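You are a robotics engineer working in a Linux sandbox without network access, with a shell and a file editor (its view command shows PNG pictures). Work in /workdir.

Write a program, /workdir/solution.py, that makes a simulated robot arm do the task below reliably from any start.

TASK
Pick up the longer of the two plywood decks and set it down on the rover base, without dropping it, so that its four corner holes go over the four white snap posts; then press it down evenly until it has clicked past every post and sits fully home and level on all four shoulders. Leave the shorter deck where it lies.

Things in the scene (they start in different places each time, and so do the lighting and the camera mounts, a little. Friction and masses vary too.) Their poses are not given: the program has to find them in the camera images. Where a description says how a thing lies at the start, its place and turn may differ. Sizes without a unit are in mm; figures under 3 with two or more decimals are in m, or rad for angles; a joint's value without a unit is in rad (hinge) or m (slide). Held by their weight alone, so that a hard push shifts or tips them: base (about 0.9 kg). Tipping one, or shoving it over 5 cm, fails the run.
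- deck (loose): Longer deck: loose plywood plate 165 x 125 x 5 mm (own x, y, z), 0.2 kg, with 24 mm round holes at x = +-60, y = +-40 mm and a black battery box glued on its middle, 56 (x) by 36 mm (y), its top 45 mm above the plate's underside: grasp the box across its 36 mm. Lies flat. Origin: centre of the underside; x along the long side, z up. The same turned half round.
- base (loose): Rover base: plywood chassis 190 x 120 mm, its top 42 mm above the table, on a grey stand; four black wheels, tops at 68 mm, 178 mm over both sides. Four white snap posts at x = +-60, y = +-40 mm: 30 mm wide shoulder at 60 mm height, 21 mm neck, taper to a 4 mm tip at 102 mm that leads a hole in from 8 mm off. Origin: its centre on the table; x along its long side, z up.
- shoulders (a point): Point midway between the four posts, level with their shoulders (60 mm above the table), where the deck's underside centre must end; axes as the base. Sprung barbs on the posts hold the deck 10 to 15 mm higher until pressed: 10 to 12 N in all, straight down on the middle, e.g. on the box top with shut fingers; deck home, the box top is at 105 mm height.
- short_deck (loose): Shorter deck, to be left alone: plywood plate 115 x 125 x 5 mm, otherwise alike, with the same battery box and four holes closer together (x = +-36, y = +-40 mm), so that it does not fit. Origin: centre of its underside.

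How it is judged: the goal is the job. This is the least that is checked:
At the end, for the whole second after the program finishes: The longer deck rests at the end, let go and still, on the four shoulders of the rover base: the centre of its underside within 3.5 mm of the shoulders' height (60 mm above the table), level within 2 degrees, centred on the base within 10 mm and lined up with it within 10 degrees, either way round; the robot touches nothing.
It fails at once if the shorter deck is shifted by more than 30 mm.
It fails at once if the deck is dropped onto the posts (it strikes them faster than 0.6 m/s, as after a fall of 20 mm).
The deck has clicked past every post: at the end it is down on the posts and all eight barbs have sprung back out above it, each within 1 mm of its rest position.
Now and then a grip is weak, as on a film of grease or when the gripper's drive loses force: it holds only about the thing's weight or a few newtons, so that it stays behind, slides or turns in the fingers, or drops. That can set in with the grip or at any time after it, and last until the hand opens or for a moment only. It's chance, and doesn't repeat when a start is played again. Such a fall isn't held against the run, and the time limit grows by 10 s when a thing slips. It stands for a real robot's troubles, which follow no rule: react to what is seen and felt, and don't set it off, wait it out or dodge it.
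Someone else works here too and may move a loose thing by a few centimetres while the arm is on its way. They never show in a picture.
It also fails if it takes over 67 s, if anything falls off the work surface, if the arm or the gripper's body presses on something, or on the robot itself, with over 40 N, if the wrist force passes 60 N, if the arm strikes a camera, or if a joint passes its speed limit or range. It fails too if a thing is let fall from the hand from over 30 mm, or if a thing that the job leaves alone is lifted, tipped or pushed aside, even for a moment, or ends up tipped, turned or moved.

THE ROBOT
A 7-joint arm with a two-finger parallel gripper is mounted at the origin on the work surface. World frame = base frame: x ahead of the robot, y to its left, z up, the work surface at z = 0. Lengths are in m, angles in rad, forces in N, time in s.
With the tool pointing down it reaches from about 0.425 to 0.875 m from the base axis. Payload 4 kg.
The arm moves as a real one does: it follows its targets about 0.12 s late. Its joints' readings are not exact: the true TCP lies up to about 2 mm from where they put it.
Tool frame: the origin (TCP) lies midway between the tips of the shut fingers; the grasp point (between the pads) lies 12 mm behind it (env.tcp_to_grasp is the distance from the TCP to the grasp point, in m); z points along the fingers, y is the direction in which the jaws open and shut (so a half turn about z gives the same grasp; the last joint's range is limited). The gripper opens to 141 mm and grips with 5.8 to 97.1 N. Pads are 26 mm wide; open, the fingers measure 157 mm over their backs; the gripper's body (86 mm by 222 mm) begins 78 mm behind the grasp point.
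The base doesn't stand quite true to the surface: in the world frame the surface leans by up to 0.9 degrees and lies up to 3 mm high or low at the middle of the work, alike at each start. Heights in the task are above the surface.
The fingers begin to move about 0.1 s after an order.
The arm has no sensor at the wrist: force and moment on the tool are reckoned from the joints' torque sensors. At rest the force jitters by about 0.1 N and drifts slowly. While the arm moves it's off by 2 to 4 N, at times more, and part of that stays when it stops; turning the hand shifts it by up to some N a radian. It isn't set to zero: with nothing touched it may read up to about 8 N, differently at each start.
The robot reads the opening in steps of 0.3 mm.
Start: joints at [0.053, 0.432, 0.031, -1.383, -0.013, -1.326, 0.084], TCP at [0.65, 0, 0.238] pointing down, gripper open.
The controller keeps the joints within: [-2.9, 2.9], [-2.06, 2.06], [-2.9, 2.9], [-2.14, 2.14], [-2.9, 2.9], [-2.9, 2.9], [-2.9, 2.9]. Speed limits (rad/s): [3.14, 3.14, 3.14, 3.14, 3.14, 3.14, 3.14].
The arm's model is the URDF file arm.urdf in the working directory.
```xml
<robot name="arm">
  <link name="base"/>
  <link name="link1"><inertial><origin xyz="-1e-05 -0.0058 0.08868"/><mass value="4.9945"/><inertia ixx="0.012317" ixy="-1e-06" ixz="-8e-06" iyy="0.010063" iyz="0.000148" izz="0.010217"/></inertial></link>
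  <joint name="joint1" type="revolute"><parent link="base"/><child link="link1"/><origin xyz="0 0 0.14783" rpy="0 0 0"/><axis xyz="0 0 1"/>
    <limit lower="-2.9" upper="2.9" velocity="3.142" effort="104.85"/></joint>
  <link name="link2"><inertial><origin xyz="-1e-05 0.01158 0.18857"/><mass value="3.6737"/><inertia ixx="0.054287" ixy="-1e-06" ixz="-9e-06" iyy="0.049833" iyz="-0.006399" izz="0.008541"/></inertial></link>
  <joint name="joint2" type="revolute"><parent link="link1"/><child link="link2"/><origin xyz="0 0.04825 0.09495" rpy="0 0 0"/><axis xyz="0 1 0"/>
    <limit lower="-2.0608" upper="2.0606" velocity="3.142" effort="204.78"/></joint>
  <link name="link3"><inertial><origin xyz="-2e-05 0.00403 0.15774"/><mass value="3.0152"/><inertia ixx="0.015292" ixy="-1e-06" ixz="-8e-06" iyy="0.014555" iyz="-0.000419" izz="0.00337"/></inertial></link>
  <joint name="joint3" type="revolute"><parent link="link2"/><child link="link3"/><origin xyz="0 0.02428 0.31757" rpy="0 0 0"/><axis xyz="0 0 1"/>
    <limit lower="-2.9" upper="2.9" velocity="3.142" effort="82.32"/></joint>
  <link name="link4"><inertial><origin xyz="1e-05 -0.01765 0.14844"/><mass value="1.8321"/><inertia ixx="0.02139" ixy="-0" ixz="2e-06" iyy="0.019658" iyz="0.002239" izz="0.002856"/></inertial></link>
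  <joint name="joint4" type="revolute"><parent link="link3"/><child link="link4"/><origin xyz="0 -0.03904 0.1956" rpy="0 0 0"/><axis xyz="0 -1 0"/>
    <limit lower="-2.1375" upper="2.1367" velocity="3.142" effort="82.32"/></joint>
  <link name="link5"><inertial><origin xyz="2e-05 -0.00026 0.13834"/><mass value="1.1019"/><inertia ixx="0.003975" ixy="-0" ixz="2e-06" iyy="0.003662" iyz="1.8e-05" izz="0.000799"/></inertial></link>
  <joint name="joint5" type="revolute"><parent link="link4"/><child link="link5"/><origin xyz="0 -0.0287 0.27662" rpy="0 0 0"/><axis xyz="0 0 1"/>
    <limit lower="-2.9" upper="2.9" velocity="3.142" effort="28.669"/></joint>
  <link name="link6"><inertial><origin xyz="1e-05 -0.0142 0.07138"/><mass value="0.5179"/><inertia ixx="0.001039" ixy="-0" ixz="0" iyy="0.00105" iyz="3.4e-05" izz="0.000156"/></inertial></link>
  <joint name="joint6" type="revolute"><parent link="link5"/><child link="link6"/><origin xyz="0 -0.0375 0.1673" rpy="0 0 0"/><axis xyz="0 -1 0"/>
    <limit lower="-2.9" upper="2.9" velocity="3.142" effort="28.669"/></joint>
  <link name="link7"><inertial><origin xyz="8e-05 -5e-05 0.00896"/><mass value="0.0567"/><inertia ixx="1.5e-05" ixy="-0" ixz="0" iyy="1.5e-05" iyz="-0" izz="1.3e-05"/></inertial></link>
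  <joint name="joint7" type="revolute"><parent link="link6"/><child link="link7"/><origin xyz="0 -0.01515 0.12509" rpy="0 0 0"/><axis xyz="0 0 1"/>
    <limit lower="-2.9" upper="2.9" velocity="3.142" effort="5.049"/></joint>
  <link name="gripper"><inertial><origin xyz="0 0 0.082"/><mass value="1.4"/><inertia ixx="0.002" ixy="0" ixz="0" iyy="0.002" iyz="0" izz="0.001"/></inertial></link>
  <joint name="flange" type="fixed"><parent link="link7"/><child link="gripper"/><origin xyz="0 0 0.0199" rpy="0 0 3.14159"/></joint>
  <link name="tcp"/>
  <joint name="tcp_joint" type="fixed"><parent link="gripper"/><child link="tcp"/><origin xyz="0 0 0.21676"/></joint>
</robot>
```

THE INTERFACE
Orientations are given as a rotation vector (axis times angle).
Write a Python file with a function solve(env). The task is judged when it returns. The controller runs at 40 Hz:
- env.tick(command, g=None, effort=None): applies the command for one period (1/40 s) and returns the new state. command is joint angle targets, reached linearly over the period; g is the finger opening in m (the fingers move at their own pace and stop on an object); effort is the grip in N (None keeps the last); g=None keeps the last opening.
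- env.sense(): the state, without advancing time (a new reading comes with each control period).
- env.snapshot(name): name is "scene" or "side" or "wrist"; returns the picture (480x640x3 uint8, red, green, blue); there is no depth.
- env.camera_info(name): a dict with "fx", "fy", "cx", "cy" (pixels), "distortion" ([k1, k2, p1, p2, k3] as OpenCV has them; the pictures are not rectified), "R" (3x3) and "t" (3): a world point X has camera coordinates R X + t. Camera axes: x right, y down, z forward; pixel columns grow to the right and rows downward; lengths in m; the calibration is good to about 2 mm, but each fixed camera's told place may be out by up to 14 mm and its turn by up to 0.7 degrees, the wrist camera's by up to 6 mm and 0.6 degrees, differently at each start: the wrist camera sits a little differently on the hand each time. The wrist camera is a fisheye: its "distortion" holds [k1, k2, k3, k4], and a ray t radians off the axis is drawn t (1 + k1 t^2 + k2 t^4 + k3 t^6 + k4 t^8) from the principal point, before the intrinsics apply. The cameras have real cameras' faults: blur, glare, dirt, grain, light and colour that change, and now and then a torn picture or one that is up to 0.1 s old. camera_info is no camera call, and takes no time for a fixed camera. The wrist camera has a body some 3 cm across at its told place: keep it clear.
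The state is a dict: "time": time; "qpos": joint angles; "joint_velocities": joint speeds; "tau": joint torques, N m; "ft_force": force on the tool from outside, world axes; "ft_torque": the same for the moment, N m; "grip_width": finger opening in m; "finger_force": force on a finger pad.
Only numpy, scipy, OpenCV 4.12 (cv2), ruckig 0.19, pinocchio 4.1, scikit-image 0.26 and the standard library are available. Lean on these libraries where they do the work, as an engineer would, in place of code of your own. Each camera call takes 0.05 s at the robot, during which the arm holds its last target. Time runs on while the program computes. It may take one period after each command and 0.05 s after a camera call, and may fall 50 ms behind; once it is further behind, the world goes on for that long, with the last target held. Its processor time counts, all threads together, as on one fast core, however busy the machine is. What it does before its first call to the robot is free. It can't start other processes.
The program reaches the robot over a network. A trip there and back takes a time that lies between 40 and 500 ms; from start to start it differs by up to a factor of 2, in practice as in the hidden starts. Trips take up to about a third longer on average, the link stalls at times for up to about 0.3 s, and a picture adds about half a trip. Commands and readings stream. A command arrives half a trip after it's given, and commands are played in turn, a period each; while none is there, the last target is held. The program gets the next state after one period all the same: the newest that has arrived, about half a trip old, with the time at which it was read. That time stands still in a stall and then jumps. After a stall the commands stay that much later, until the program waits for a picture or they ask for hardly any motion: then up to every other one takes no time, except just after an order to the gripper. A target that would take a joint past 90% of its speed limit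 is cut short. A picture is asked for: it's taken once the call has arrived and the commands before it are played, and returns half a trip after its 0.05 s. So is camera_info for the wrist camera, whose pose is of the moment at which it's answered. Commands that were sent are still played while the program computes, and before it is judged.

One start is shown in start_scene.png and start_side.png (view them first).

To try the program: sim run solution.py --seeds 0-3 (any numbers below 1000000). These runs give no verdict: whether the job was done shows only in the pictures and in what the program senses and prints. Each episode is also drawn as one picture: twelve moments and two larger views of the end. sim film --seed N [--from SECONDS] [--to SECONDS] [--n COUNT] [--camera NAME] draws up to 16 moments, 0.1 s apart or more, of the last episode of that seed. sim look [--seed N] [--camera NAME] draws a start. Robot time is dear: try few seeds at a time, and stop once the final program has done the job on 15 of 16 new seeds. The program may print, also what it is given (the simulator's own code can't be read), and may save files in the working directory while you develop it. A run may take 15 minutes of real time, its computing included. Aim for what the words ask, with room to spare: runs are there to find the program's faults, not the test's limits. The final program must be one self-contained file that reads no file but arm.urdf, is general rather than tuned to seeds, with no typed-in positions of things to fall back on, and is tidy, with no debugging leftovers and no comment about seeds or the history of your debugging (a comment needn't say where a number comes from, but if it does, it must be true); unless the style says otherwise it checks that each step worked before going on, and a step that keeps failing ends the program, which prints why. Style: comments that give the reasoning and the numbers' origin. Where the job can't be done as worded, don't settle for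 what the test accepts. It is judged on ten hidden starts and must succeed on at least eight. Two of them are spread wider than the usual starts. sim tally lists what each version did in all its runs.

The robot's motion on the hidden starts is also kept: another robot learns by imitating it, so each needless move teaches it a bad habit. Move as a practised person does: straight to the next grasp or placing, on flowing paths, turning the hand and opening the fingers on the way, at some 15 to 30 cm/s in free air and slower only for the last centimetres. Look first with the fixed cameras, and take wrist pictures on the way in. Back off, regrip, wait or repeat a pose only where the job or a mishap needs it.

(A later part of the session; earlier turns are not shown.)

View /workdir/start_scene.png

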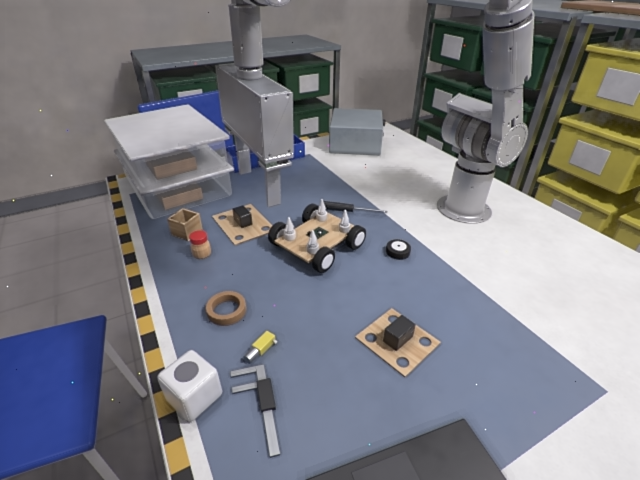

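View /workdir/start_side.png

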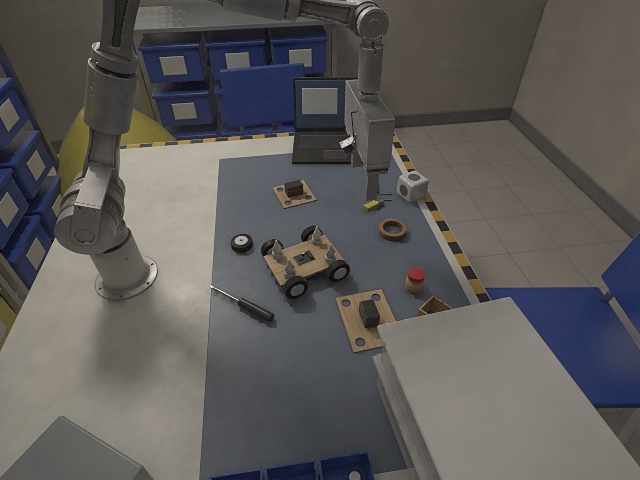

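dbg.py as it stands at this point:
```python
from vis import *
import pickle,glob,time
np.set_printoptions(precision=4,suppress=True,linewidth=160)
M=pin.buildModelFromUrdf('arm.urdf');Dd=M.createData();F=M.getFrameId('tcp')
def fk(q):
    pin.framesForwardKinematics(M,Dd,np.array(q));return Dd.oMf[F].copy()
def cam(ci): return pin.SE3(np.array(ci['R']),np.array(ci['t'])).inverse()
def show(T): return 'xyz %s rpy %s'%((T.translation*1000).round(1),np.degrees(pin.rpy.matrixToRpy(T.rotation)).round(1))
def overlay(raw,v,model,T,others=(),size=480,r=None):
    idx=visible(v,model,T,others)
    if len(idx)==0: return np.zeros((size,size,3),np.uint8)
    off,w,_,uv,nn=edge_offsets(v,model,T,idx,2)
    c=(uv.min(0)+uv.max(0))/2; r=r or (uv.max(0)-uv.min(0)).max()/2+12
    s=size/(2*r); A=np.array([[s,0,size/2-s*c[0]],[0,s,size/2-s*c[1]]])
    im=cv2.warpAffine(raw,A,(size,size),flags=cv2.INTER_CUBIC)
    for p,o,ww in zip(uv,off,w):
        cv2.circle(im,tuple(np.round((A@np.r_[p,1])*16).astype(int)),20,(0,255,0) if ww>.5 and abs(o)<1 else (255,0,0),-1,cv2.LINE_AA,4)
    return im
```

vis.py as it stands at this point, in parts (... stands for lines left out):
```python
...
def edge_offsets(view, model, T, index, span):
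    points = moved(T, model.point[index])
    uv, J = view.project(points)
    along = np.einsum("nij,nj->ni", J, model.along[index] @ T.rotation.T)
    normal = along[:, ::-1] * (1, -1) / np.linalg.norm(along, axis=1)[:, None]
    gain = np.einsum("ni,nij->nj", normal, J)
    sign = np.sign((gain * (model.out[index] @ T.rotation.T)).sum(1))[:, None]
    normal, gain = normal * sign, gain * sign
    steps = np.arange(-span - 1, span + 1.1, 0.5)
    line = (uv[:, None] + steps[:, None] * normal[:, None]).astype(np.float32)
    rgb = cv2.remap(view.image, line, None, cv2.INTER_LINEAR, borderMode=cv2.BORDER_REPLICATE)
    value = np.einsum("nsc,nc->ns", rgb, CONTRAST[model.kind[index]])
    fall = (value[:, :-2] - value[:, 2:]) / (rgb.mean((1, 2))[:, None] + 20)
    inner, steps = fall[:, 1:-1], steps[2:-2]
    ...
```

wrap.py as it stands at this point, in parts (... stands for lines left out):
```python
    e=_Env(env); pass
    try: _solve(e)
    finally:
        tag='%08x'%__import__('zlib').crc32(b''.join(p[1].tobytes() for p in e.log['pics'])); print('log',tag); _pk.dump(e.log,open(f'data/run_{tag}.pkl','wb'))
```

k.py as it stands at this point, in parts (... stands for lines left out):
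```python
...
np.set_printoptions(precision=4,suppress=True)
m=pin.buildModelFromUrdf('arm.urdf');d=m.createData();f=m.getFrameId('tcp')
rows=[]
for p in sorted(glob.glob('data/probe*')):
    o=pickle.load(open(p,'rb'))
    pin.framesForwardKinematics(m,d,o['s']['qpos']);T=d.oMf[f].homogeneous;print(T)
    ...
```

```bash
cd /workdir; cat > solution.py <<'E'
"""Snap the longer plywood deck onto the four posts of the rover base.

The fixed cameras find the deck and the base to a centimetre or two. One wrist picture on the
way to the deck corrects the grasp. A second, on the way to the base, shows the held deck and
the base together, so that the wrist camera's mounting error drops out of the placing. The deck
is pressed home in the same downward stroke, still held by its box in the middle, and a last
picture checks the result. After a mishap the program looks where the deck is and goes on from
there.

Things are located by a template search for their plywood face, then a fit of their outlines.
Shapes are written in mm, from the task's description unless noted; all else is in m, rad, N, s.
"""
from collections import namedtuple

import cv2
import numpy as np
import pinocchio as pin
import ruckig
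from scipy.spatial import ConvexHull

cv2.setNumThreads(1)  # the time of all threads is charged, so more of them gain nothing

MM = 1e-3
DT = 1 / 40

# Heights of the deck's underside above the table.
HOME_Z = 0.060      # on the shoulders
ON_POSTS_Z = 0.090  # lower than this over the base, the posts (tips at 102 mm) are in the holes
ENTRY_Z = 0.112     # the slow stroke starts here: 10 mm over the tips
CARRY_Z = 0.132     # clears the tips even if the deck has slid 20 mm down in the fingers
BOX_TOP = 0.045     # above the deck's underside

GRASP_Z = 0.022     # TCP above the deck's underside: the pads are on the box, and the gripper's
                    # body (90 mm higher) passes 10 mm over the posts if the base is close by
HOVER = 0.105       # from this far above the grasp the wrist camera sees all four holes
WIDE = 0.096        # 30 mm to spare on each side of the box, finger backs within the plate
NARROW = 0.062      # for opening close to the base
GRIP = 40.0         # passes the pressing force on to the box without sliding (tried to 32 N)
PRESS = 22.0        # twice what the barbs need, so only the shoulders can resist it
LEAD = 0.006        # the arm gave way by 1 mm per 5.5 N when pressing: 6 mm is about 33 N
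FAST, GENTLE = 0.27, 0.15  # m/s in free air, and close to things
LAST_START = 56.0   # no new attempt after this: one takes some 10 s of the 67 allowed


class Mishap(Exception):
    """A step did not work; the hand is empty, and it is worth looking and trying again."""


class GiveUp(Exception):
    """A step keeps failing."""


# ---------------------------------------------------------------------------------- geometry

def pose(xyz=(0, 0, 0), yaw=0.0):
    return pin.SE3(pin.rpy.rpyToMatrix(0.0, 0.0, yaw), np.array(xyz, float))


def moved(T, points):
    return points @ T.rotation.T + T.translation


def tilt_of(T):
    return np.arccos(min(T.rotation[2, 2], 1.0))


def coordinates(T, near=0.0):
    """(x, y, z, lean about x, lean about y, yaw) of a z-up pose that is the same turned half
    round, with the yaw closest to `near`. Paths are straight lines in these six numbers."""
    lean = np.cross((0, 0, 1), T.rotation[:, 2]) / np.sinc(tilt_of(T) / np.pi)
    flat = pin.exp3(-lean) @ T.rotation
    yaw = np.arctan2(flat[1, 0], flat[0, 0])
    return np.r_[T.translation, lean[:2], near + (yaw - near + np.pi / 2) % np.pi - np.pi / 2]


def from_coordinates(x):
    return pin.SE3(pin.exp3(np.r_[x[3:5], 0]) @ pose(yaw=x[5]).rotation, np.array(x[:3]))


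def raised(x, height):
    return x + (0, 0, height, 0, 0, 0)


def levelled(T):
    return pose(T.translation, coordinates(T)[5])


# ------------------------------------------------------------------------------------ shapes

CORNERS = ((1, 1), (-1, 1), (-1, -1), (1, -1))

# Kinds of outline, and for each the mix of red, green and blue that falls on crossing it
# outwards: plywood is bright and warm, black is dark, a post is bluer than the plywood round it.
WOOD, BLACK, WHITE, POST = range(4)
CONTRAST = np.float32([[1.0, 0.2, -0.4], [-0.3, -0.4, -0.3], [0.3, 0.4, 0.3], [-1.0, 0.0, 1.3]])


def rectangle(size_x, size_y, z, x=0.0, y=0.0):
    return MM * np.array([[x + a * size_x / 2, y + b * size_y / 2, z] for a, b in CORNERS])


def circle(x, y, z, radius):
    angle = np.arange(16) * np.pi / 8
    return MM * np.c_[x + radius * np.cos(angle), y + radius * np.sin(angle), np.full(16, z)]


def wheel_circle(x, y, z, radius):
    return circle(x, z, y, radius)[:, [0, 2, 1]]


class Shape:
    """Convex solids, which hide what is behind them, and sample points on their edges.

    A solid is (lower ring, upper ring, kind of outline or None). A rim is the border of a flat
    face: (ring, the face's normal, kind of outline, -1 round a hole and else 1). For the things
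    to be found, the first solid is the plywood plate.
    """

    def __init__(self, solids, rims=()):
        self.face = solids[0][1]
        self.holes = [ring for ring, _, _, sign in rims if sign < 0]
        self.solids = [np.vstack(solid[:2]) for solid in solids]
        planes = [np.unique(ConvexHull(s).equations.round(6), axis=0) for s in self.solids]
        self.planes = np.vstack(planes)
        self.first_plane = np.cumsum([0] + [len(p) for p in planes[:-1]])

        edges = [e for solid in solids if solid[2] is not None for e in self._solid_edges(*solid)]
        edges += [e for rim in rims for e in self._rim_edges(*rim)]
        rows = []
        for a, b, *rest in edges:
            length = np.linalg.norm(b - a)
            n = max(1, round(length / 0.006))  # a sample every 6 mm, which is 2 to 6 pixels
            rows += [np.hstack([a + (i + 0.5) / n * (b - a), (b - a) / length, *rest])
                     for i in range(n)]
        rows = np.reshape(rows, (-1, 16))
        self.point, self.along, self.out, self.face1, self.face2 = np.hsplit(rows[:, :15], 5)
        self.kind = rows[:, 15].astype(int)

    @staticmethod
    def _solid_edges(low, high, kind):
        axis = high.mean(0) - low.mean(0)
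        axis /= np.linalg.norm(axis)
        side = np.cross(np.roll(low, -1, 0) - low, high - low)
        side *= np.sign(side[0] @ (low[0] - low.mean(0))) / np.linalg.norm(side, axis=1)[:, None]
        for j in range(len(low)):
            i = j - 1
            for a, b, other in ((low[i], low[j], -axis), (high[i], high[j], axis),
                                (low[j], high[j], side[j])):
                yield a, b, side[i] + other, side[i], other, kind

    @staticmethod
    def _rim_edges(ring, normal, kind, sign):
        for a, b in zip(ring, np.roll(ring, -1, 0)):
            yield a, b, sign * ((a + b) / 2 - ring.mean(0)), normal, np.negative(normal), kind

    def hides(self, T, points, eye, margin):
        """Which points this shape, at T and grown by `margin`, hides from `eye`."""
        points = moved(T.inverse(), points)
        rays = T.actInv(eye) - points
        rays /= np.linalg.norm(rays, axis=1)[:, None]
        normals, offsets = self.planes[:, :3].T, self.planes[:, 3]
        slope = rays @ normals + 1e-12
        # Each ray starts 2 mm out, so that a point is not hidden by the solid it lies on.
        crossing = (margin - (points + 0.002 * rays) @ normals - offsets) / slope
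        enter = np.maximum.reduceat(np.where(slope < 0, crossing, 0), self.first_plane, axis=1)
        leave = np.minimum.reduceat(np.where(slope > 0, crossing, 9), self.first_plane, axis=1)
        return (np.maximum(enter, 0) < leave).any(1)


def deck_shape():
    """The longer deck. The shorter one matches only about half of these outlines."""
    face, up = rectangle(165, 125, 5), (0, 0, 1)
    holes = [(circle(60 * a, 40 * b, 5, 12), up, WOOD, -1) for a, b in CORNERS]
    return Shape([(rectangle(165, 125, 0), face, None),
                  (rectangle(56, 36, 5), rectangle(56, 36, 45), BLACK)],
                 [(face, up, WOOD, 1)] + holes)


def base_shape():
    """The wheels' radius, width and x, the hubs and the circuit board are sized from pictures."""
    face = rectangle(190, 120, 42)
    solids = [(rectangle(190, 120, 37), face, None),
              (rectangle(50, 35, 42), rectangle(50, 35, 44), BLACK)]
    rims = [(face, (0, 0, 1), WOOD, 1)]
    for a, b in CORNERS:
        x, y = 60 * a, 40 * b
        solids += [(circle(x, y, 42, 15), circle(x, y, 60, 15), POST),
                   (circle(x, y, 60, 13), circle(x, y, 102, 3), None),
                   (wheel_circle(62 * a, 68 * b, 37, 31), wheel_circle(62 * a, 88 * b, 37, 31),
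                    BLACK)]
        rims.append((wheel_circle(62 * a, 89 * b, 37, 20), (0, b, 0), WHITE, 1))
    return Shape(solids, rims)


def hand_shape(opening):
    """What the gripper hides. Its body ends 20 mm ahead of the TCP, going by wrist pictures."""
    y = opening / MM / 2
    fingers = [(rectangle(26, 8, 0, y=s * (y + 4)), rectangle(30, 20, 90, y=s * (y + 10)), None)
               for s in (-1, 1)]
    return Shape([(rectangle(86, 222, 90, x=-23), rectangle(86, 222, 185, x=-23), None)] + fingers)


DECK, BASE = deck_shape(), base_shape()
BASE_OUTLINE = rectangle(190, 178, 0)


# ------------------------------------------------------------------------------------ vision

# A located thing: its pose, and the share of its visible outline that the picture confirms.
Fit = namedtuple("Fit", "pose quality")
SURE, PLAUSIBLE = 0.72, 0.58

# How far a fit may be expected to stray from its first guess: x, y, z and turns, in its own axes.
ON_TABLE = (0.03, 0.03, 0.005, 0.012, 0.012, 0.3)
IN_HAND = (0.02, 0.008, 0.015, 0.012, 0.1, 0.02)  # the jaws leave only sliding and pitching
ANYHOW = (0.03, 0.03, 0.03, 0.25, 0.25, 0.3)

CELL = 0.004  # grid of the template search
HALF = 31     # cells from a template's middle to its border: the base's half diagonal and a bit


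class View:
    """A picture, the camera that took it, and the known (shape, pose) pairs in its way."""

    def __init__(self, image, info, camera, blockers):
        self.image = cv2.GaussianBlur(image.astype(np.float32), (0, 0), 0.7)
        self.K = np.array([[info["fx"], 0, info["cx"]], [0, info["fy"], info["cy"]], [0, 0, 1]])
        self.distortion = np.asarray(info["distortion"], float)
        self.lens = cv2.fisheye if len(self.distortion) == 4 else cv2
        self.eye = camera.translation.copy()
        self.to_camera = camera.inverse()
        self.blockers = blockers

    def project(self, points):
        """Pixels of world points, and their derivatives by the points."""
        zero = np.zeros(3)
        pixels, J = self.lens.projectPoints(
            moved(self.to_camera, points)[:, None], zero, zero, self.K, self.distortion)
        J = J[:, 11:14] if self.lens is cv2.fisheye else J[:, 3:6]
        return pixels[:, 0], J.reshape(-1, 2, 3) @ self.to_camera.rotation

    def visible(self, shape, T, others=()):
        """Indices of the shape's edge samples that are outlines from here, and not hidden."""
        sight = T.actInv(self.eye) - shape.point
        sight /= np.linalg.norm(sight, axis=1)[:, None]
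        a, b = (sight * shape.face1).sum(1), (sight * shape.face2).sum(1)
        is_rim = (shape.face1 * shape.face2).sum(1) < -0.99
        index = np.flatnonzero(np.where(is_rim, a > 0.25, a * b < 0))  # no rims at a grazing angle
        points = moved(T, shape.point[index])
        hidden = shape.hides(T, points, self.eye, -0.0003)
        hidden |= moved(self.to_camera, points)[:, 2] < 0.03
        for other, place in [*self.blockers, *others]:
            hidden |= other.hides(place, points, self.eye, 0.004)
        return index[~hidden]

    def edges(self, shape, T, index, span):
        """For each sample: how many pixels outwards (within `span`) the picture has its edge,
        how clear that edge is (0 to 1), and how the sample moves with the shape's pose."""
        pixels, J = self.project(moved(T, shape.point[index]))
        J = J @ T.rotation
        along = np.einsum("nij,nj->ni", J, shape.along[index])
        normal = along[:, ::-1] * (1, -1) / np.linalg.norm(along, axis=1)[:, None]
        normal *= np.sign(np.einsum("ni,nij,nj->n", normal, J, shape.out[index]))[:, None]
        gain = np.einsum("ni,nij->nj", normal, J)

        steps = np.arange(-span - 1, span + 1.1, 0.5)
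        lines = (pixels[:, None] + steps[:, None] * normal[:, None]).astype(np.float32)
        rgb = cv2.remap(self.image, lines, None, cv2.INTER_LINEAR, borderMode=cv2.BORDER_REPLICATE)
        value = np.einsum("nsc,nc->ns", rgb, CONTRAST[shape.kind[index]])
        # The fall over one pixel as a share of the brightness there, whatever the exposure.
        fall = (value[:, :-2] - value[:, 2:]) / (rgb.mean((1, 2))[:, None] + 20)
        inner, steps = fall[:, 1:-1], steps[2:-2]
        peak = (inner >= fall[:, :-2]) & (inner > fall[:, 2:])
        k = (inner * peak * np.exp(-0.5 * (steps / span) ** 2)).argmax(1)
        rows = np.arange(len(k))
        a, b, c = fall[rows, k], fall[rows, k + 1], fall[rows, k + 2]
        offset = steps[k] + 0.25 * np.clip((a - c) / np.minimum(a - 2 * b + c, -1e-6), -1, 1)
        clarity = np.clip((b - 0.02) / 0.05, 0, 1) * peak[rows, k]
        return offset, clarity, np.c_[gain, np.cross(shape.point[index], gain)]

    def plywood_map(self, corner, size, others):
        """A level plane as seen from above: 1 where it looks like plywood, 0 where not."""
        H = np.c_[self.to_camera.rotation[:, :2] * CELL, self.to_camera.act(corner)]
        maps = self.lens.initUndistortRectifyMap(
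            self.K, self.distortion, np.linalg.inv(H), np.eye(3), size, cv2.CV_32FC1)
        red, green, blue = cv2.split(cv2.remap(self.image, *maps, cv2.INTER_LINEAR))
        warmth = (red - blue) / (red + blue + 30)
        # The light's colour varies, so compare with the coolest quarter in view: the mat.
        mat = np.percentile(warmth[green > 0], 25) if green.any() else 0.0
        wood = np.clip((warmth - mat - 0.08) / 0.14, 0, 1).astype(np.float32)
        for shape, T in [*self.blockers, *others]:
            for solid in shape.solids:
                rays = moved(T, solid) - self.eye
                scale = (corner[2] - self.eye[2]) / np.minimum(rays[:, 2:], -0.01)
                fill(wood, (self.eye + scale * rays - corner)[:, :2] / CELL, 0.4)  # can't tell
        return wood


def fill(image, points, value):
    cv2.fillConvexPoly(image, cv2.convexHull(np.int32(np.round(16 * points))), value, shift=4)


def template(shape, R, sight):
    """Weights that take the mean over the visible plywood less the mean over all beside it."""
    middle = shape.face.mean(0)

    def cells(points):
        p = (points - middle) @ R.T
        return (p[:, :2] - np.outer(p[:, 2], sight[:2] / sight[2])) / CELL + HALF

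    wood = np.zeros((2 * HALF + 1, 2 * HALF + 1), np.uint8)
    fill(wood, cells(shape.face * (0.975, 0.97, 1)), 1)  # filling adds half a cell all round
    area = cv2.dilate(wood, np.ones((7, 7), np.uint8))
    for part in shape.holes + shape.solids[1:]:
        fill(wood, cells(part), 0)
    rest = area - wood
    return np.float32(wood / max(wood.sum(), 1) - rest / rest.sum())


def search(view, shape, centre, reach, rotations, count, others=()):
    """The `count` best first guesses, as (score, pose), within `reach` (x, y) of `centre`."""
    middle = centre + shape.face.mean(0)
    n = np.ceil(np.array(reach) / CELL).astype(int)
    corner = middle - np.r_[(n + HALF) * CELL, 0]
    wood = view.plywood_map(corner, tuple(2 * (n + HALF) + 1), others)
    scores = np.array([cv2.matchTemplate(wood, template(shape, R, view.eye - middle), cv2.TM_CCORR)
                       for R in rotations])
    best, guesses = scores.max(0), []
    for _ in range(count):
        _, score, _, (i, j) = cv2.minMaxLoc(best)
        R = rotations[scores[:, j, i].argmax()]
        place = middle + np.r_[((i, j) - n) * CELL, 0] - R @ shape.face.mean(0)
        guesses.append((score, pin.SE3(R, place)))
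        cv2.circle(best, (i, j), 5, -1, -1)  # the next guess must lie 2 cm away
    return guesses


def fit(view, shape, guess, doubt, others=(), spans=(6, 5, 4, 3, 2, 2)):
    """Pull the shape's outlines onto the picture's edges, over ever shorter distances."""
    T, prior = guess, 1 / np.square(doubt)
    for i, span in enumerate(spans):
        if i % 2 == 0:
            index = view.visible(shape, T, others)
            if len(index) < 30:
                return Fit(guess, 0.0)
        offset, clarity, J = view.edges(shape, T, index, span)
        strayed, step = pin.log6(guess.inverse() * T).vector, np.zeros(6)
        for _ in range(4):  # reweighted least squares, so that stray edges count for little
            weight = 0.5 * clarity / (1 + ((offset - J @ step) / (0.35 * span)) ** 2)
            step = np.linalg.solve(J.T @ (J * weight[:, None]) + np.diag(prior),
                                   J.T @ (weight * offset) - prior * strayed)
        T = T * pin.exp6(step)
    confirmed = clarity @ (np.abs(offset - J @ step) < 1.0)
    return Fit(T, confirmed / (len(index) + 8))  # the 8 counts against a barely visible thing


def best_of(fits):
    return max(fits, key=lambda f: f.quality)


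def first_sure(fits):
    """The first sure one of some fits that are made on demand, or else the best of them."""
    tried = []
    for found in fits:
        if found.quality >= SURE:
            return found
        tried.append(found)
    return best_of(tried)


def turns(yaw, spread):
    """Rotations about z, 10 degrees apart and up to `spread` degrees either side of `yaw`."""
    return [pose(yaw=yaw + np.radians(a)).rotation for a in range(-spread, spread + 1, 10)]


def find_anywhere(view, shape, others=()):
    """A thing lying flat anywhere in front of the arm, whose reach is 0.425 to 0.875 m."""
    guesses = search(view, shape, np.array([0.6, 0, 0]), (0.3, 0.5), turns(0, 90), 8, others)
    return first_sure(fit(view, shape, T, ON_TABLE, others) for _, T in guesses)


def find_near(view, shape, last, others=()):
    """A thing lying flat, allowing for camera error and for someone having moved it 5 cm."""
    x = coordinates(last)
    guesses = search(view, shape, np.r_[x[:2], 0], (0.07, 0.07), turns(x[5], 30), 3, others)
    starts = [T for _, T in guesses] + [pose((*x[:2], 0), x[5])]
    return first_sure(fit(view, shape, T, ON_TABLE, others) for T in starts)


def find_fallen(view, base):
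    """The deck on top of the base or leaning on it."""
    guesses = []
    for tilt, heights in ((0, (0.07, 0.1)), (15, (0.025, 0.08)), (30, (0.04, 0.08)), (45, (0.055,))):
        for way in np.radians(np.arange(0, 360, 45) if tilt else [0]):
            lean = pin.exp3(np.radians(tilt) * np.array([np.cos(way), np.sin(way), 0]))
            for z in heights:
                guesses += search(view, DECK, np.r_[base.translation[:2], z], (0.16, 0.16),
                                  [lean @ R for R in turns(0, 90)], 1)
    guesses.sort(key=lambda g: -g[0])
    found = best_of(fit(view, DECK, T, ANYHOW) for _, T in guesses[:25])
    return fit(view, DECK, found.pose, ANYHOW)


def find_in_hand(view, hand, held):
    """The held deck: where it was, or else slid down and pitched between the pads."""
    starts = [hand * held]
    for slide in (0, 0.01, 0.02):
        for pitch in np.radians((0, -10, 10, -20, 20)):
            swung = pin.SE3(pin.rpy.rpyToMatrix(0.0, pitch, 0.0), np.zeros(3))
            starts.append(hand * swung * pose((0, 0, -GRASP_Z - slide)))
    found = first_sure(fit(view, DECK, T, IN_HAND) for T in starts)
    return fit(view, DECK, found.pose, IN_HAND, spans=(3, 2))


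# ------------------------------------------------------------------------------------ motion

def stroke(delta, speed):
    """Steps, one per period, of a straight jerk-limited move. Turns are held to 1.4 rad/s."""
    size = max(np.linalg.norm(delta[:3]), np.linalg.norm(delta[3:]) * speed / 1.4, 1e-6)
    ask, plan = ruckig.InputParameter(1), ruckig.Trajectory(1)
    ask.target_position, ask.max_velocity = [size], [speed]
    ask.max_acceleration, ask.max_jerk = [0.8], [3.5]
    ruckig.Ruckig(1).calculate(ask, plan)
    times = np.minimum(np.arange(np.ceil(plan.duration / DT) + 1) * DT, plan.duration)
    return np.outer(np.diff([plan.at_time(t)[0][0] / size for t in times]), delta)


def path(start, legs):
    """Set points through legs of (goal, speed, overlap). Each leg begins `overlap` seconds
    before the last one ends, and the two add up, which rounds the corner without a stop."""
    steps, here = np.zeros((0, 6)), start
    for goal, speed, overlap in legs:
        new = stroke(goal - here, speed)
        first = max(len(steps) - round(overlap / DT), len(steps) - len(new), 0)
        steps = np.vstack([steps, np.zeros((first + len(new) - len(steps), 6))])
        steps[first:] += new
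        here = goal
    return start + np.cumsum(steps, axis=0)


class Robot:
    """The arm, gripper and cameras. The "hand" frame is the tool frame turned half round about
    x, so that its z points up like that of the things; `x` is its commanded coordinates."""

    FLIP = pin.SE3(np.diag([1.0, -1.0, -1.0]), np.zeros(3))

    def __init__(self, env):
        self.model = pin.buildModelFromUrdf("arm.urdf")
        self.data, self.tcp = self.model.createData(), self.model.getFrameId("tcp")
        self.env = env
        self.info = {name: env.camera_info(name) for name in ("scene", "side", "wrist")}
        self.state = env.sense()
        self.q = np.array(self.state["qpos"])
        self.x = coordinates(self.hand())
        self.cameras = {name: pin.SE3(np.array(c["R"]), np.array(c["t"])).inverse()
                        for name, c in self.info.items()}
        # Asking for the wrist camera's pose costs a network trip, so it is only done once.
        self.mount = self.hand().inverse() * self.cameras["wrist"]

    def hand(self, q=None):
        """The hand's pose at joint angles q, by default the measured ones."""
        q = np.array(self.state["qpos"]) if q is None else q
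        pin.framesForwardKinematics(self.model, self.data, q)
        return self.data.oMf[self.tcp] * self.FLIP

    def tick(self, x, opening=None):
        goal, q = from_coordinates(x), self.q
        for _ in range(3):  # damped least squares from the last set point
            T = self.hand(q)
            error = np.r_[goal.translation - T.translation, pin.log3(goal.rotation @ T.rotation.T)]
            J = pin.computeFrameJacobian(self.model, self.data, q, self.tcp,
                                         pin.LOCAL_WORLD_ALIGNED)
            q = q + J.T @ np.linalg.solve(J @ J.T + 1e-4 * np.eye(6), error)
        if np.any(np.abs(q) > self.model.upperPositionLimit - 0.02):
            raise GiveUp("the next move would take a joint out of its range")
        self.q, self.x = q, np.array(x)
        self.state = self.env.tick(q, opening, None if opening is None else GRIP)

    def follow(self, points, opening=None, abort=lambda: False):
        """Play set points. If `abort` says so, brake along them in 0.3 s and return False."""
        for i, x in enumerate(points):
            self.tick(x, opening)
            if abort():
                for at in i + np.cumsum(np.linspace(1, 0, 12)):
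                    self.tick(np.array([np.interp(at, range(len(c)), c) for c in points.T]))
                return False
        return True

    def move(self, legs, opening=None, abort=lambda: False):
        return self.follow(path(self.x, legs), opening, abort)

    def wait(self, seconds, until=lambda: False, opening=None):
        for _ in range(round(seconds / DT)):
            if until():
                break
            self.tick(self.x, opening)

    def look(self, name):
        image = self.env.snapshot(name)
        self.state = self.env.sense()  # as old as the picture, having made the same half trip
        hand = self.hand()
        camera = hand * self.mount if name == "wrist" else self.cameras[name]
        return View(image, self.info[name], camera, [(hand_shape(self.state["grip_width"]), hand)])

    def has_box(self):
        """The jaws stand at the box's 36 mm; they shut once it is gone."""
        return 0.031 < self.state["grip_width"] < 0.042

    def has_firm_grip(self):
        return self.has_box() and self.state["finger_force"] > GRIP / 2

    def press(self, approach, floor, opening=None, abort=lambda: False):
        """Play `approach`, flow on straight down until something resists with PRESS, and return
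        whether that happened above the height `floor`.

        Force is reported some 0.25 s after the command that causes it, more in a stall: too late
        to stop on. So the target is never sent more than LEAD below the last measured height,
        which bounds the force whatever the delay, and makes for about 2 cm/s until contact.
        """
        blend = min(10, len(approach) - 1)
        unloaded = []
        for x in approach[:len(approach) - blend]:
            self.tick(x, opening)
            unloaded.append(self.state["ft_force"][2])
        depth, speed, loads = 0.0, 0.0, []
        while self.x[2] > floor and not abort():
            x = approach[min(len(approach) - blend + len(loads), len(approach) - 1)]
            lead = self.hand().translation[2] - self.x[2]
            # The least speed, 2 mm/s, builds up the force where the arm is softer than reckoned.
            speed += 0.4 * (np.clip((LEAD - lead) / 0.06, 0.002, 0.03) - speed)
            depth += speed * DT
            self.tick(raised(x, -depth), opening)
            if len(loads) < blend + 8:  # nothing can be felt yet: zero the force on the way down
                unloaded.append(self.state["ft_force"][2])
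            loads.append(self.state["ft_force"][2] - np.median(unloaded[-12:]))
            if min(loads[-3:]) > PRESS:
                return True
        return False

    def withdraw(self):
        """Take the load off, let go, and back out along the fingers to where the deck is seen."""
        relaxed = np.r_[self.x[:2], max(self.x[2], self.hand().translation[2] - 0.001), self.x[3:]]
        clear = relaxed + np.r_[0.07 * from_coordinates(relaxed).rotation[:, 2], 0, 0, 0]
        points = path(self.x, [(relaxed, GENTLE, 0), (clear, FAST, 0.1)])
        self.follow(points[:4])  # the fingers answer a little sooner than the arm
        self.follow(points[4:], NARROW)


# --------------------------------------------------------------------------------- the steps

def agreed(fits):
    """The best of the fixed cameras' fits, averaged with the other if it shows the same thing."""
    best = best_of(fits)
    same = [f.pose.translation for f in fits if f is best or f.quality > PLAUSIBLE
            and np.linalg.norm(f.pose.translation - best.pose.translation) < 0.05]
    return Fit(pose(np.mean(same, axis=0), coordinates(best.pose)[5]), best.quality)


def survey(robot):
    """The deck and the base from the fixed cameras; the arm or clutter may block one of them."""
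    for needed in (SURE, PLAUSIBLE, PLAUSIBLE):
        views = [robot.look("scene"), robot.look("side")]
        base = agreed([find_anywhere(v, BASE) for v in views])
        deck = agreed([find_anywhere(v, DECK, [(BASE, base.pose)]) for v in views])
        if deck.quality >= needed and base.quality >= PLAUSIBLE:
            return deck.pose, base.pose
    raise GiveUp("the fixed cameras do not show both the longer deck and the base")


def lies_flat(deck):
    return deck.translation[2] < 0.012 and tilt_of(deck) < np.radians(4)


def gap_to_base(deck, base):
    """Seen from above: the gap between deck and base (less than 0 if they overlap), and the
    direction in which moving the deck widens it most directly."""
    axes = np.hstack([levelled(T).rotation[:, :2] for T in (deck, base)])
    axes = np.hstack([axes, -axes])
    gaps = (moved(deck, DECK.face) @ axes).min(0) - (moved(base, BASE_OUTLINE) @ axes).max(0)
    return gaps.max(), axes[:, gaps.argmax()]


def over_deck(deck, height, yaw):
    """Hand coordinates square to the deck, with the TCP `height` above its underside."""
    return coordinates(deck * pose((0, 0, height)), yaw)


def grasp_yaw(robot, deck, base):
    """Of the two ways round, the one with less turning from here by way of the deck to the base."""
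    def turning(yaw):
        legs = ((yaw, deck), (coordinates(base, yaw)[5], base))
        # Joint 7 turns 2.9 rad either way from the direction in which the arm reaches.
        too_far = any(abs(a - np.arctan2(T.translation[1], T.translation[0])) > 2.5 for a, T in legs)
        return too_far, abs(yaw - robot.x[5]) + abs(legs[1][0] - yaw)
    return min(coordinates(deck)[5] + np.pi * np.arange(-1, 2), key=turning)


def look_at_deck(robot, deck, base):
    """Go to above the deck, turning and narrowing the fingers on the way, and look again."""
    hover = over_deck(deck, GRASP_Z + HOVER, grasp_yaw(robot, deck, base))
    if np.linalg.norm((hover - robot.x) * (1, 1, 0.5, 0.1, 0.1, 0.1)) > 0.03:
        robot.move([(hover, FAST, 0)], WIDE)
    for needed in (SURE, PLAUSIBLE, PLAUSIBLE):  # a picture may be torn or blurred
        view = robot.look("wrist")
        found = (find_near(view, DECK, deck, [(BASE, base)]) if lies_flat(deck)
                 else fit(view, DECK, deck, ANYHOW, spans=(10, 8, 6, 5, 4, 3, 2, 2)))
        if found.quality >= needed:
            return levelled(found.pose) if lies_flat(found.pose) else found.pose
    raise Mishap("the wrist camera does not show the deck where it was expected")


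def recheck_base(robot, deck, base):
    """The base as it stands now, measured from the deck so that the camera's error drops out."""
    def blocked(name):
        return hand_shape(WIDE).hides(robot.hand(), moved(base, BASE.point),
                                      robot.cameras[name].translation, 0.02).sum()
    view = robot.look(min(("scene", "side"), key=blocked))
    seen_base = find_near(view, BASE, base)
    seen_deck = find_near(view, DECK, deck, [(BASE, seen_base.pose)])
    if seen_base.quality < PLAUSIBLE:
        return base
    error = (seen_deck.pose.translation - deck.translation) * (seen_deck.quality > PLAUSIBLE)
    return levelled(pose(-error) * seen_base.pose)


def grasp(robot, deck, base):
    """Grip the box across its 36 mm. Returns the base's pose, brought up to date meanwhile."""
    if tilt_of(deck) > np.radians(55):
        raise GiveUp("the deck stands too steeply for the gripper to reach its box")
    in_the_open = lies_flat(deck) and gap_to_base(deck, base)[0] > 0
    goal = over_deck(deck, GRASP_Z, robot.x[5])
    if lies_flat(deck):  # the table's height is better known than a picture can tell
        goal[2] = GRASP_Z + np.clip(deck.translation[2], -0.003, 0.003)
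    # The sideways correction is finished before the tips are down at the box's top.
    lined_up = goal + np.r_[0.055 * deck.rotation[:, 2], 0, 0, 0]
    points = path(robot.x, [(lined_up, FAST, 0), (goal, GENTLE, 0.45)])
    shut_at = -10 if in_the_open else -3  # so that the pads arrive just after the hand does
    robot.follow(points[:shut_at], WIDE if in_the_open else NARROW)
    robot.follow(points[shut_at:], 0.0)
    if lies_flat(deck):
        base = recheck_base(robot, deck, base)
    robot.wait(1.2, robot.has_firm_grip)
    if not robot.has_firm_grip():  # a weak grip may last until the hand opens
        robot.wait(0.45, opening=NARROW)
        robot.wait(1.2, robot.has_firm_grip, opening=0.0)
    if not robot.has_firm_grip():
        robot.withdraw()
        raise Mishap("the fingers got no firm grip on the box")
    return base


def over_base(base, held, height, yaw):
    """Hand coordinates that put the held deck level over the posts, its underside at `height`."""
    x = coordinates(base, yaw)
    return coordinates(pose(x[:3] + (0, 0, height), x[5]) * held.inverse(), yaw)


def viewpoint(robot, base, held):
    """A place on the way in from which the held deck leaves the base's front posts in sight:
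    45 mm short along the hand, whose camera is in front, and up to 60 mm to the near side."""
    goal = over_base(base, held, CARRY_Z, robot.x[5])
    frame = pose(goal[:3], goal[5])
    side = np.clip(frame.actInv(robot.x[:3])[1], -0.06, 0.06)
    return np.r_[frame.act(np.array([-0.045, side, 0])), goal[3:]]


def carry(robot, legs):
    if not robot.move(legs, abort=lambda: not robot.has_box()):
        raise Mishap("the deck slipped out of the fingers")


def lift_legs(robot, deck, base):
    """Straight up to carrying height. The wheels hang clear of the table, and a deck lying under
    one would tip the base, so a deck within 12 mm of it is first drawn away."""
    here, top = robot.x, max(CARRY_Z + GRASP_Z, robot.x[2] + 0.03)
    if not lies_flat(deck):  # off the base as it lies, and only then level
        free = raised(here, 0.04)
        return [(free, GENTLE, 0), (np.r_[here[:2], top, 0, 0, here[5]], GENTLE, 0.35)]
    gap, away = gap_to_base(deck, base)
    out = here + np.r_[max(0.012 - gap, 0) * away, 0, 0, 0]
    up = np.r_[out[:2], top, out[3:]]
    return [(out, GENTLE, 0), (up, FAST, 0.15 if gap < 0.003 else 1.0)]


def look_at_base(robot, base, held):
    """The base, and the deck's place in the hand, from one and the same wrist picture."""
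    robot.wait(0.1)  # the arm trails its target by 0.12 s, and this picture must be exact
    for needed in (SURE, SURE, PLAUSIBLE, PLAUSIBLE):
        view = robot.look("wrist")
        if not robot.has_box():
            raise Mishap("the deck slipped out of the fingers")
        hand = robot.hand()
        deck = find_in_hand(view, hand, held)
        found = find_near(view, BASE, base, [(DECK, deck.pose)])
        if min(deck.quality, found.quality) >= needed:
            held = hand.inverse() * deck.pose
            # A smaller tilt is the camera's error: the deck was gripped lying flat.
            return found.pose, held if tilt_of(held) > np.radians(2.5) else levelled(held)
    raise GiveUp("the wrist camera does not show the base and the held deck")


def place(robot, deck, base):
    """Carry the gripped deck over, press it home and let go. Returns the base's pose."""
    held = pose((0, 0, -GRASP_Z))
    carry(robot, lift_legs(robot, deck, base) + [(viewpoint(robot, base, held), FAST, 0.5)])
    for _ in range(3):
        base, held = look_at_base(robot, base, held)
        entry = over_base(base, held, ENTRY_Z, robot.x[5])
        # In a weak grip the fingers slide down the box until their tips press on the plate.
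        floor = base.translation[2] + HOME_Z - 0.01
        resisted = robot.press(path(robot.x, [(entry, FAST, 0)]), floor,
                               abort=lambda: not robot.has_box())
        height = robot.hand().translation[2] - entry[2] + ENTRY_Z
        if not resisted or height < ON_POSTS_Z:
            robot.withdraw()
            return base
        print(f"the deck met the posts {height / MM:.0f} mm up and missed the holes; aiming again")
        up = np.r_[robot.x[:2], entry[2] + CARRY_Z - ENTRY_Z, robot.x[3:]]
        carry(robot, [(up, GENTLE, 0), (viewpoint(robot, base, held), GENTLE, 0.25)])
    raise GiveUp("the holes keep missing the posts")


def press_on_box(robot, deck):
    """Push a deck that hangs on the barbs home, with shut fingers on the middle of its box."""
    top = coordinates(levelled(deck * pose((0, 0, BOX_TOP))), robot.x[5])
    above = np.r_[top[:2], max(robot.x[2], top[2] + 0.02), top[3:]]
    robot.move([(above, FAST, 0)], 0.0)
    robot.wait(1.0, lambda: robot.state["grip_width"] < 0.005)
    robot.press(path(robot.x, [(raised(top, 0.012), GENTLE, 0)]), top[2] - 0.035)
    robot.withdraw()


def seating(deck, base):
    """ "home", "on posts" or "off", with allowance for the pictures' errors. A deck caught on
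    the barbs is 10 mm or more too high; caught at one end or side it leans 5 degrees or more."""
    x = coordinates(base.inverse() * deck)
    tilt = np.degrees(np.linalg.norm(x[3:5]))
    if np.linalg.norm(x[:2]) > 0.008 or abs(x[5]) > 0.1 or tilt > 12 or x[2] > ON_POSTS_Z:
        return "off"
    return "home" if x[2] < HOME_Z + 0.005 and tilt < 3 else "on posts"


def inspect(robot, base):
    """The deck and the base, when the deck should be on the posts; None if it is not seen so."""
    for _ in range(2):
        view = robot.look("wrist")
        deck = best_of(fit(view, DECK, base * pose((0, 0, z)), ANYHOW, spans=(4, 3, 2, 2))
                       for z in (HOME_Z, HOME_Z + 0.013))
        found = fit(view, BASE, base, ON_TABLE, [(DECK, deck.pose)], spans=(4, 3, 2, 2))
        if deck.quality > PLAUSIBLE:
            return deck.pose, found.pose if found.quality > PLAUSIBLE else base
    return None


def find_again(robot, base):
    """After a mishap: open the hand, clear of everything, and look for the deck and the base."""
    clear = np.r_[robot.x[:2], max(robot.x[2], CARRY_Z + GRASP_Z), 0, 0, robot.x[5]]
    robot.move([(clear, FAST, 0)], WIDE)
    robot.wait(1.0, lambda: robot.state["grip_width"] > NARROW)  # by then a fall is over, too
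    views = [robot.look(name) for name in ("scene", "side", "wrist")]
    found = agreed([find_near(v, BASE, base) for v in views[:2]])
    base = found.pose if found.quality > PLAUSIBLE else base
    deck = best_of(find_anywhere(v, DECK, [(BASE, base)]) for v in views)
    if deck.quality >= SURE:
        return deck.pose, base
    # Not flat on the table, so on the base: from 0.2 m up and a little behind, all of it shows.
    frame = pose(base.translation, robot.x[5])
    robot.move([(np.r_[frame.act(np.array([-0.06, 0, 0.2])), clear[3:]], FAST, 0)], WIDE)
    for _ in range(2):
        view = robot.look("wrist")
        deck = best_of([find_fallen(view, base), find_anywhere(view, DECK, [(BASE, base)])])
        if deck.quality > PLAUSIBLE:
            found = find_near(view, BASE, base, [(DECK, deck.pose)])
            return deck.pose, found.pose if found.quality > PLAUSIBLE else base
    raise GiveUp("the deck cannot be found, or lies with its box down")


def fit_deck(robot):
    deck, base = survey(robot)
    for _ in range(5):
        if robot.state["time"] > LAST_START:
            break
        try:
            if seating(deck, base) == "off":
                deck = look_at_deck(robot, deck, base)
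                base = place(robot, deck, grasp(robot, deck, base))
            else:
                press_on_box(robot, deck)
            seen = inspect(robot, base)
            if seen is None:
                raise Mishap("the deck is not seen on the posts")
            deck, base = seen
            if seating(deck, base) == "home":
                return
            print("the deck is not home yet")
        except Mishap as mishap:
            print(f"{mishap}; looking again")
            deck, base = find_again(robot, base)
    raise GiveUp("out of attempts or time")


def solve(env):
    try:
        fit_deck(Robot(env))
        print("the deck is home on all four shoulders")
    except GiveUp as reason:
        print(f"giving up: {reason}")
E
cat > wrap.py <<'E'

# ---------------- development harness (not part of the solution)
import pickle as _pk, zlib as _z
_solve = solve
_R=[]
def _s(v):
    if isinstance(v,Fit): return '%s q=%.2f'%(_s(v.pose),v.quality)
    if isinstance(v,pin.SE3): x=coordinates(v); return '[%.1f %.1f %.1f | %.1f %.1f %.1f]'%(*x[:3]*1e3,*np.degrees(x[3:]))
    if isinstance(v,tuple): return ' '.join(_s(a) for a in v)
    return str(v)
def _trace(name,f):
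    def g(*a,**k):
        r=f(*a,**k)
        extra=''
        if name=='press': extra=_s(a[0].hand())+' F=%s'%a[0].state['ft_force'].round(1)
        if name=='seating': extra=_s(a[1].inverse()*a[0])
        if name=='gap_to_base': print('  gap %.0f'%(r[0]*1e3)); return r
        print('  %.1f %s %s %s'%(_R[0].t,name,_s(r),extra)); return r
    return g
for _n in ('find_anywhere','find_near','find_fallen','find_in_hand','look_at_base','look_at_deck','inspect','seating','gap_to_base'):
    globals()[_n]=_trace(_n,globals()[_n])
Robot.press=_trace('press',Robot.press)
class _Env:
    def __init__(s, env): s.e=env; s.t=0; s.log={'ticks':[],'pics':[],'info':{}}; s.hook=None
    def sense(s): return s.e.sense()
    def tick(s,q,g=None,effort=None):
        if s.hook: g,effort=s.hook(g,effort)
        st=s.e.tick(q,g,effort); s.t=st['time']; s.log['ticks'].append((np.array(q),g,effort,st)); return st
    def snapshot(s,n):
        im=s.e.snapshot(n); st=s.e.sense(); s.t=st['time']; s.log['pics'].append((n,im,st,len(s.log['ticks']))); return im
    def camera_info(s,n):
        c=s.e.camera_info(n); s.log['info'].setdefault(n,(c,s.e.sense())); return c
def _inject(e): pass
def solve(env):
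    e=_Env(env); _R.append(e); _inject(e)
    try: _solve(e)
    finally:
        tag='%08x'%_z.crc32(b''.join(p[1].tobytes() for p in e.log['pics'])); print('log',tag); _pk.dump(e.log,open(f'data/run_{tag}.pkl','wb'))
E
cat > dbg.py <<'E'
from solution import *
import pickle,glob,time,sys
np.set_printoptions(precision=4,suppress=True,linewidth=160)
M=pin.buildModelFromUrdf('arm.urdf');Dd=M.createData();F=M.getFrameId('tcp')
def fk(q):
    pin.framesForwardKinematics(M,Dd,np.array(q));return Dd.oMf[F]*Robot.FLIP
def cam(ci): return pin.SE3(np.array(ci['R']),np.array(ci['t'])).inverse()
def show(v):
    if isinstance(v,Fit): return '%s q=%.2f'%(show(v.pose),v.quality)
    x=coordinates(v); return '[%.1f %.1f %.1f | %.1f %.1f %.1f]'%(*x[:3]*1e3,*np.degrees(x[3:]))
def load(tag):
    L=pickle.load(open(f'data/run_{tag}.pkl','rb'))
    ci,s0=L['info']['wrist']; mount=fk(s0['qpos']).inverse()*cam(ci); V=[]
    for n,im,s,k in L['pics']:
        H=fk(s['qpos']); v=View(im,L['info'][n][0],H*mount if n=='wrist' else cam(L['info'][n][0]),[(hand_shape(s['grip_width']),H)])
        v.raw,v.name,v.hand,v.t=im,n,H,s['time']; V.append(v)
    return L,V
def overlay(v,model,T,others=(),size=480,r=None):
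    idx=v.visible(model,T,others)
    if len(idx)==0: return np.zeros((size,size,3),np.uint8)
    off,w,_=v.edges(model,T,idx,2); uv=v.project(moved(T,model.point[idx]))[0]
    c=(uv.min(0)+uv.max(0))/2; r=r or (uv.max(0)-uv.min(0)).max()/2+22
    s=size/(2*r); A=np.array([[s,0,size/2-s*c[0]],[0,s,size/2-s*c[1]]])
    im=cv2.warpAffine(v.raw,A,(size,size),flags=cv2.INTER_CUBIC)
    for p,o,ww in zip(uv,off,w):
        cv2.circle(im,tuple(np.round((A@np.r_[p,1])*16).astype(int)),20,(0,255,0) if ww>.5 and abs(o)<1 else (255,0,0),-1,cv2.LINE_AA,4)
    return im
def sheet(ims,n,f='v.png'):
    ims=list(ims)+[ims[0]*0]*(-len(ims)%n)
    cv2.imwrite(f,np.vstack([np.hstack(ims[i:i+n]) for i in range(0,len(ims),n)])[...,::-1])
def trace(L,a=0,b=99,step=4):
    for i,(q,g,e,s) in enumerate(L['ticks']):
        if i%step==0 and a<=s['time']<=b: print(i,'%.2f'%s['time'],show(fk(q)),show(fk(s['qpos'])),s['ft_force'].round(1),s['ft_torque'].round(2),'%.1f %.1f'%(s['grip_width']*1e3,s['finger_force']))
E
cat > t4.py <<'E'
from dbg import *
# offline check on the free 'look' pictures, with a nominal camera pose (so height is left free)
import solution as S
o=pickle.load(open(sorted(glob.glob('data/probe*'))[0],'rb')); H=fk(o['s']['qpos'])
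S.ON_TABLE=(0.03,0.03,0.04,0.04,0.04,0.3)
for s in range(2,14):
    r=[]
    for n in('scene','side'):
        v=View(cv2.imread(f'looks/{n}_{s}.png')[...,::-1].copy(),o[n][1],cam(o[n][1]),[(hand_shape(.141),H)])
        t=time.process_time(); b=find_anywhere(v,BASE); d=find_anywhere(v,DECK,[(BASE,b.pose)]); print(s,n,show(b),show(d),'%.2f'%(time.process_time()-t))
L,V=load('217504601'); b=pose((.592,.088,0),np.radians(-11))
v=V[4]; d=find_in_hand(v,v.hand,pose((0,0,-GRASP_Z))); print(show(v.hand.inverse()*d.pose),d.quality); f=find_near(v,BASE,b,[(DECK,d.pose)]); print(show(f))
ims=[overlay(v,DECK,d.pose),overlay(v,BASE,f.pose,[(DECK,d.pose)])]
class R: look=lambda s,n:V[8]
dd,bb=inspect(R(),f.pose); print(show(dd),show(bb),seating(dd,bb), fit(V[8],DECK,dd,ANYHOW).quality)
sheet(ims+[overlay(V[8],DECK,dd),overlay(V[8],BASE,bb,[(DECK,dd)])],4)
E
export OMP_NUM_THREADS=1; python t4.py
```

View /workdir/v.png

```text
2 scene [519.9 -0.2 -44.4 | 1.8 1.7 -6.0] q=0.80 [582.2 172.1 -42.1 | 1.3 1.9 -67.7] q=0.87 0.09
2 side [545.0 29.1 -11.1 | 2.1 1.9 -5.8] q=0.85 [608.4 205.6 -7.3 | 1.9 1.9 -68.1] q=0.94 0.09
3 scene [563.6 80.7 -33.3 | 0.7 1.1 -12.2] q=0.88 [474.9 -268.3 -29.0 | 0.7 0.7 2.3] q=0.92 0.08
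3 side [597.0 74.0 -4.0 | 0.3 2.2 -12.6] q=0.89 [500.9 -282.9 -3.7 | 0.7 1.7 0.9] q=0.96 0.08
4 scene [595.1 -48.2 -45.8 | 1.5 1.0 -8.4] q=0.85 [480.2 185.7 -38.4 | 1.5 1.2 -82.2] q=0.94 0.08
4 side [616.7 -7.1 -26.0 | 0.6 1.8 -13.3] q=0.89 [523.3 236.1 -18.0 | 0.8 1.5 -87.5] q=0.92 0.08
5 scene [480.3 86.8 -34.7 | 0.1 -0.0 -11.5] q=0.81 [400.7 399.3 -32.9 | 0.0 0.1 -78.3] q=0.91 0.09
5 side [851.8 77.7 -1.2 | -0.5 2.4 52.1] q=0.20 [463.5 -264.1 -81.7 | 1.6 0.4 86.3] q=0.50 0.25
6 scene [536.3 -150.0 -30.8 | -0.0 1.2 -5.8] q=0.83 [447.4 249.1 -29.7 | -0.1 1.3 -88.2] q=0.95 0.08
6 side [545.0 -135.1 -19.2 | 0.2 2.9 -8.5] q=0.93 [477.7 268.2 -15.2 | -0.1 2.6 88.5] q=0.96 0.08
7 scene [558.4 142.0 -16.2 | 2.0 1.8 -12.3] q=0.86 [438.1 -345.6 -25.5 | 2.0 2.0 -40.2] q=0.87 0.11
7 side [589.2 136.6 -14.2 | 0.1 0.9 -11.2] q=0.88 [472.0 -360.8 -17.5 | 0.9 0.6 -39.3] q=0.96 0.13
8 scene [598.3 10.9 -50.6 | 3.4 0.2 12.8] q=0.82 [439.9 282.9 -39.7 | 2.9 0.4 -1.1] q=0.80 0.10
8 side [596.3 1.1 -32.4 | 0.3 1.7 9.1] q=0.88 [461.5 290.0 -28.2 | 0.8 1.7 -4.6] q=0.96 0.09
9 scene [476.9 -82.4 -42.2 | 2.0 0.2 9.1] q=0.80 [408.0 260.2 -29.7 | 1.3 -0.1 -0.4] q=0.88 0.10
9 side [483.8 -83.2 -16.1 | 1.1 2.9 8.7] q=0.85 [418.2 264.5 -6.4 | 1.1 2.7 -1.3] q=0.96 0.10
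10 scene [601.4 35.5 -24.3 | 0.1 1.0 -16.6] q=0.85 [357.7 -354.1 -18.4 | -0.2 0.5 -40.6] q=0.79 0.19
10 side [624.8 52.1 -21.8 | 1.4 2.8 -17.1] q=0.86 [376.2 -337.1 -22.2 | 1.9 2.7 -41.9] q=0.93 0.12
11 scene [609.9 -96.3 -44.0 | 1.0 0.5 -20.2] q=0.87 [372.0 363.8 -35.3 | 1.0 0.9 65.5] q=0.84 0.08
11 side [639.4 -64.2 -33.4 | 0.7 1.6 -22.0] q=0.89 [420.0 397.1 -15.6 | 0.5 1.7 63.8] q=0.95 0.09
12 scene [464.4 -32.5 -57.0 | 0.9 -0.1 -15.8] q=0.80 [430.5 -257.1 -51.8 | 1.9 -0.2 -49.8] q=0.75 0.08
12 side [487.4 -34.4 -24.2 | 0.7 1.1 -12.0] q=0.90 [461.1 -275.4 -25.6 | 0.9 0.9 -46.0] q=0.96 0.09
13 scene [600.5 -54.8 -51.3 | 1.7 1.0 -4.9] q=0.82 [535.7 -284.1 -47.4 | 1.9 0.1 9.6] q=0.84 0.08
13 side [602.8 -41.1 -34.4 | 0.3 2.3 -7.1] q=0.85 [522.6 -281.6 -35.9 | 0.9 1.7 6.0] q=0.95 0.08
[-2.7 1.5 -21.7 | 0.5 -2.0 0.6] 0.7485638
[591.9 88.4 1.1 | 0.1 0.9 -13.0] q=0.83
[592.3 89.9 60.2 | 0.6 -2.4 -12.5] [591.1 89.1 -0.1 | 0.4 0.8 -12.6] on posts 0.6995466
```

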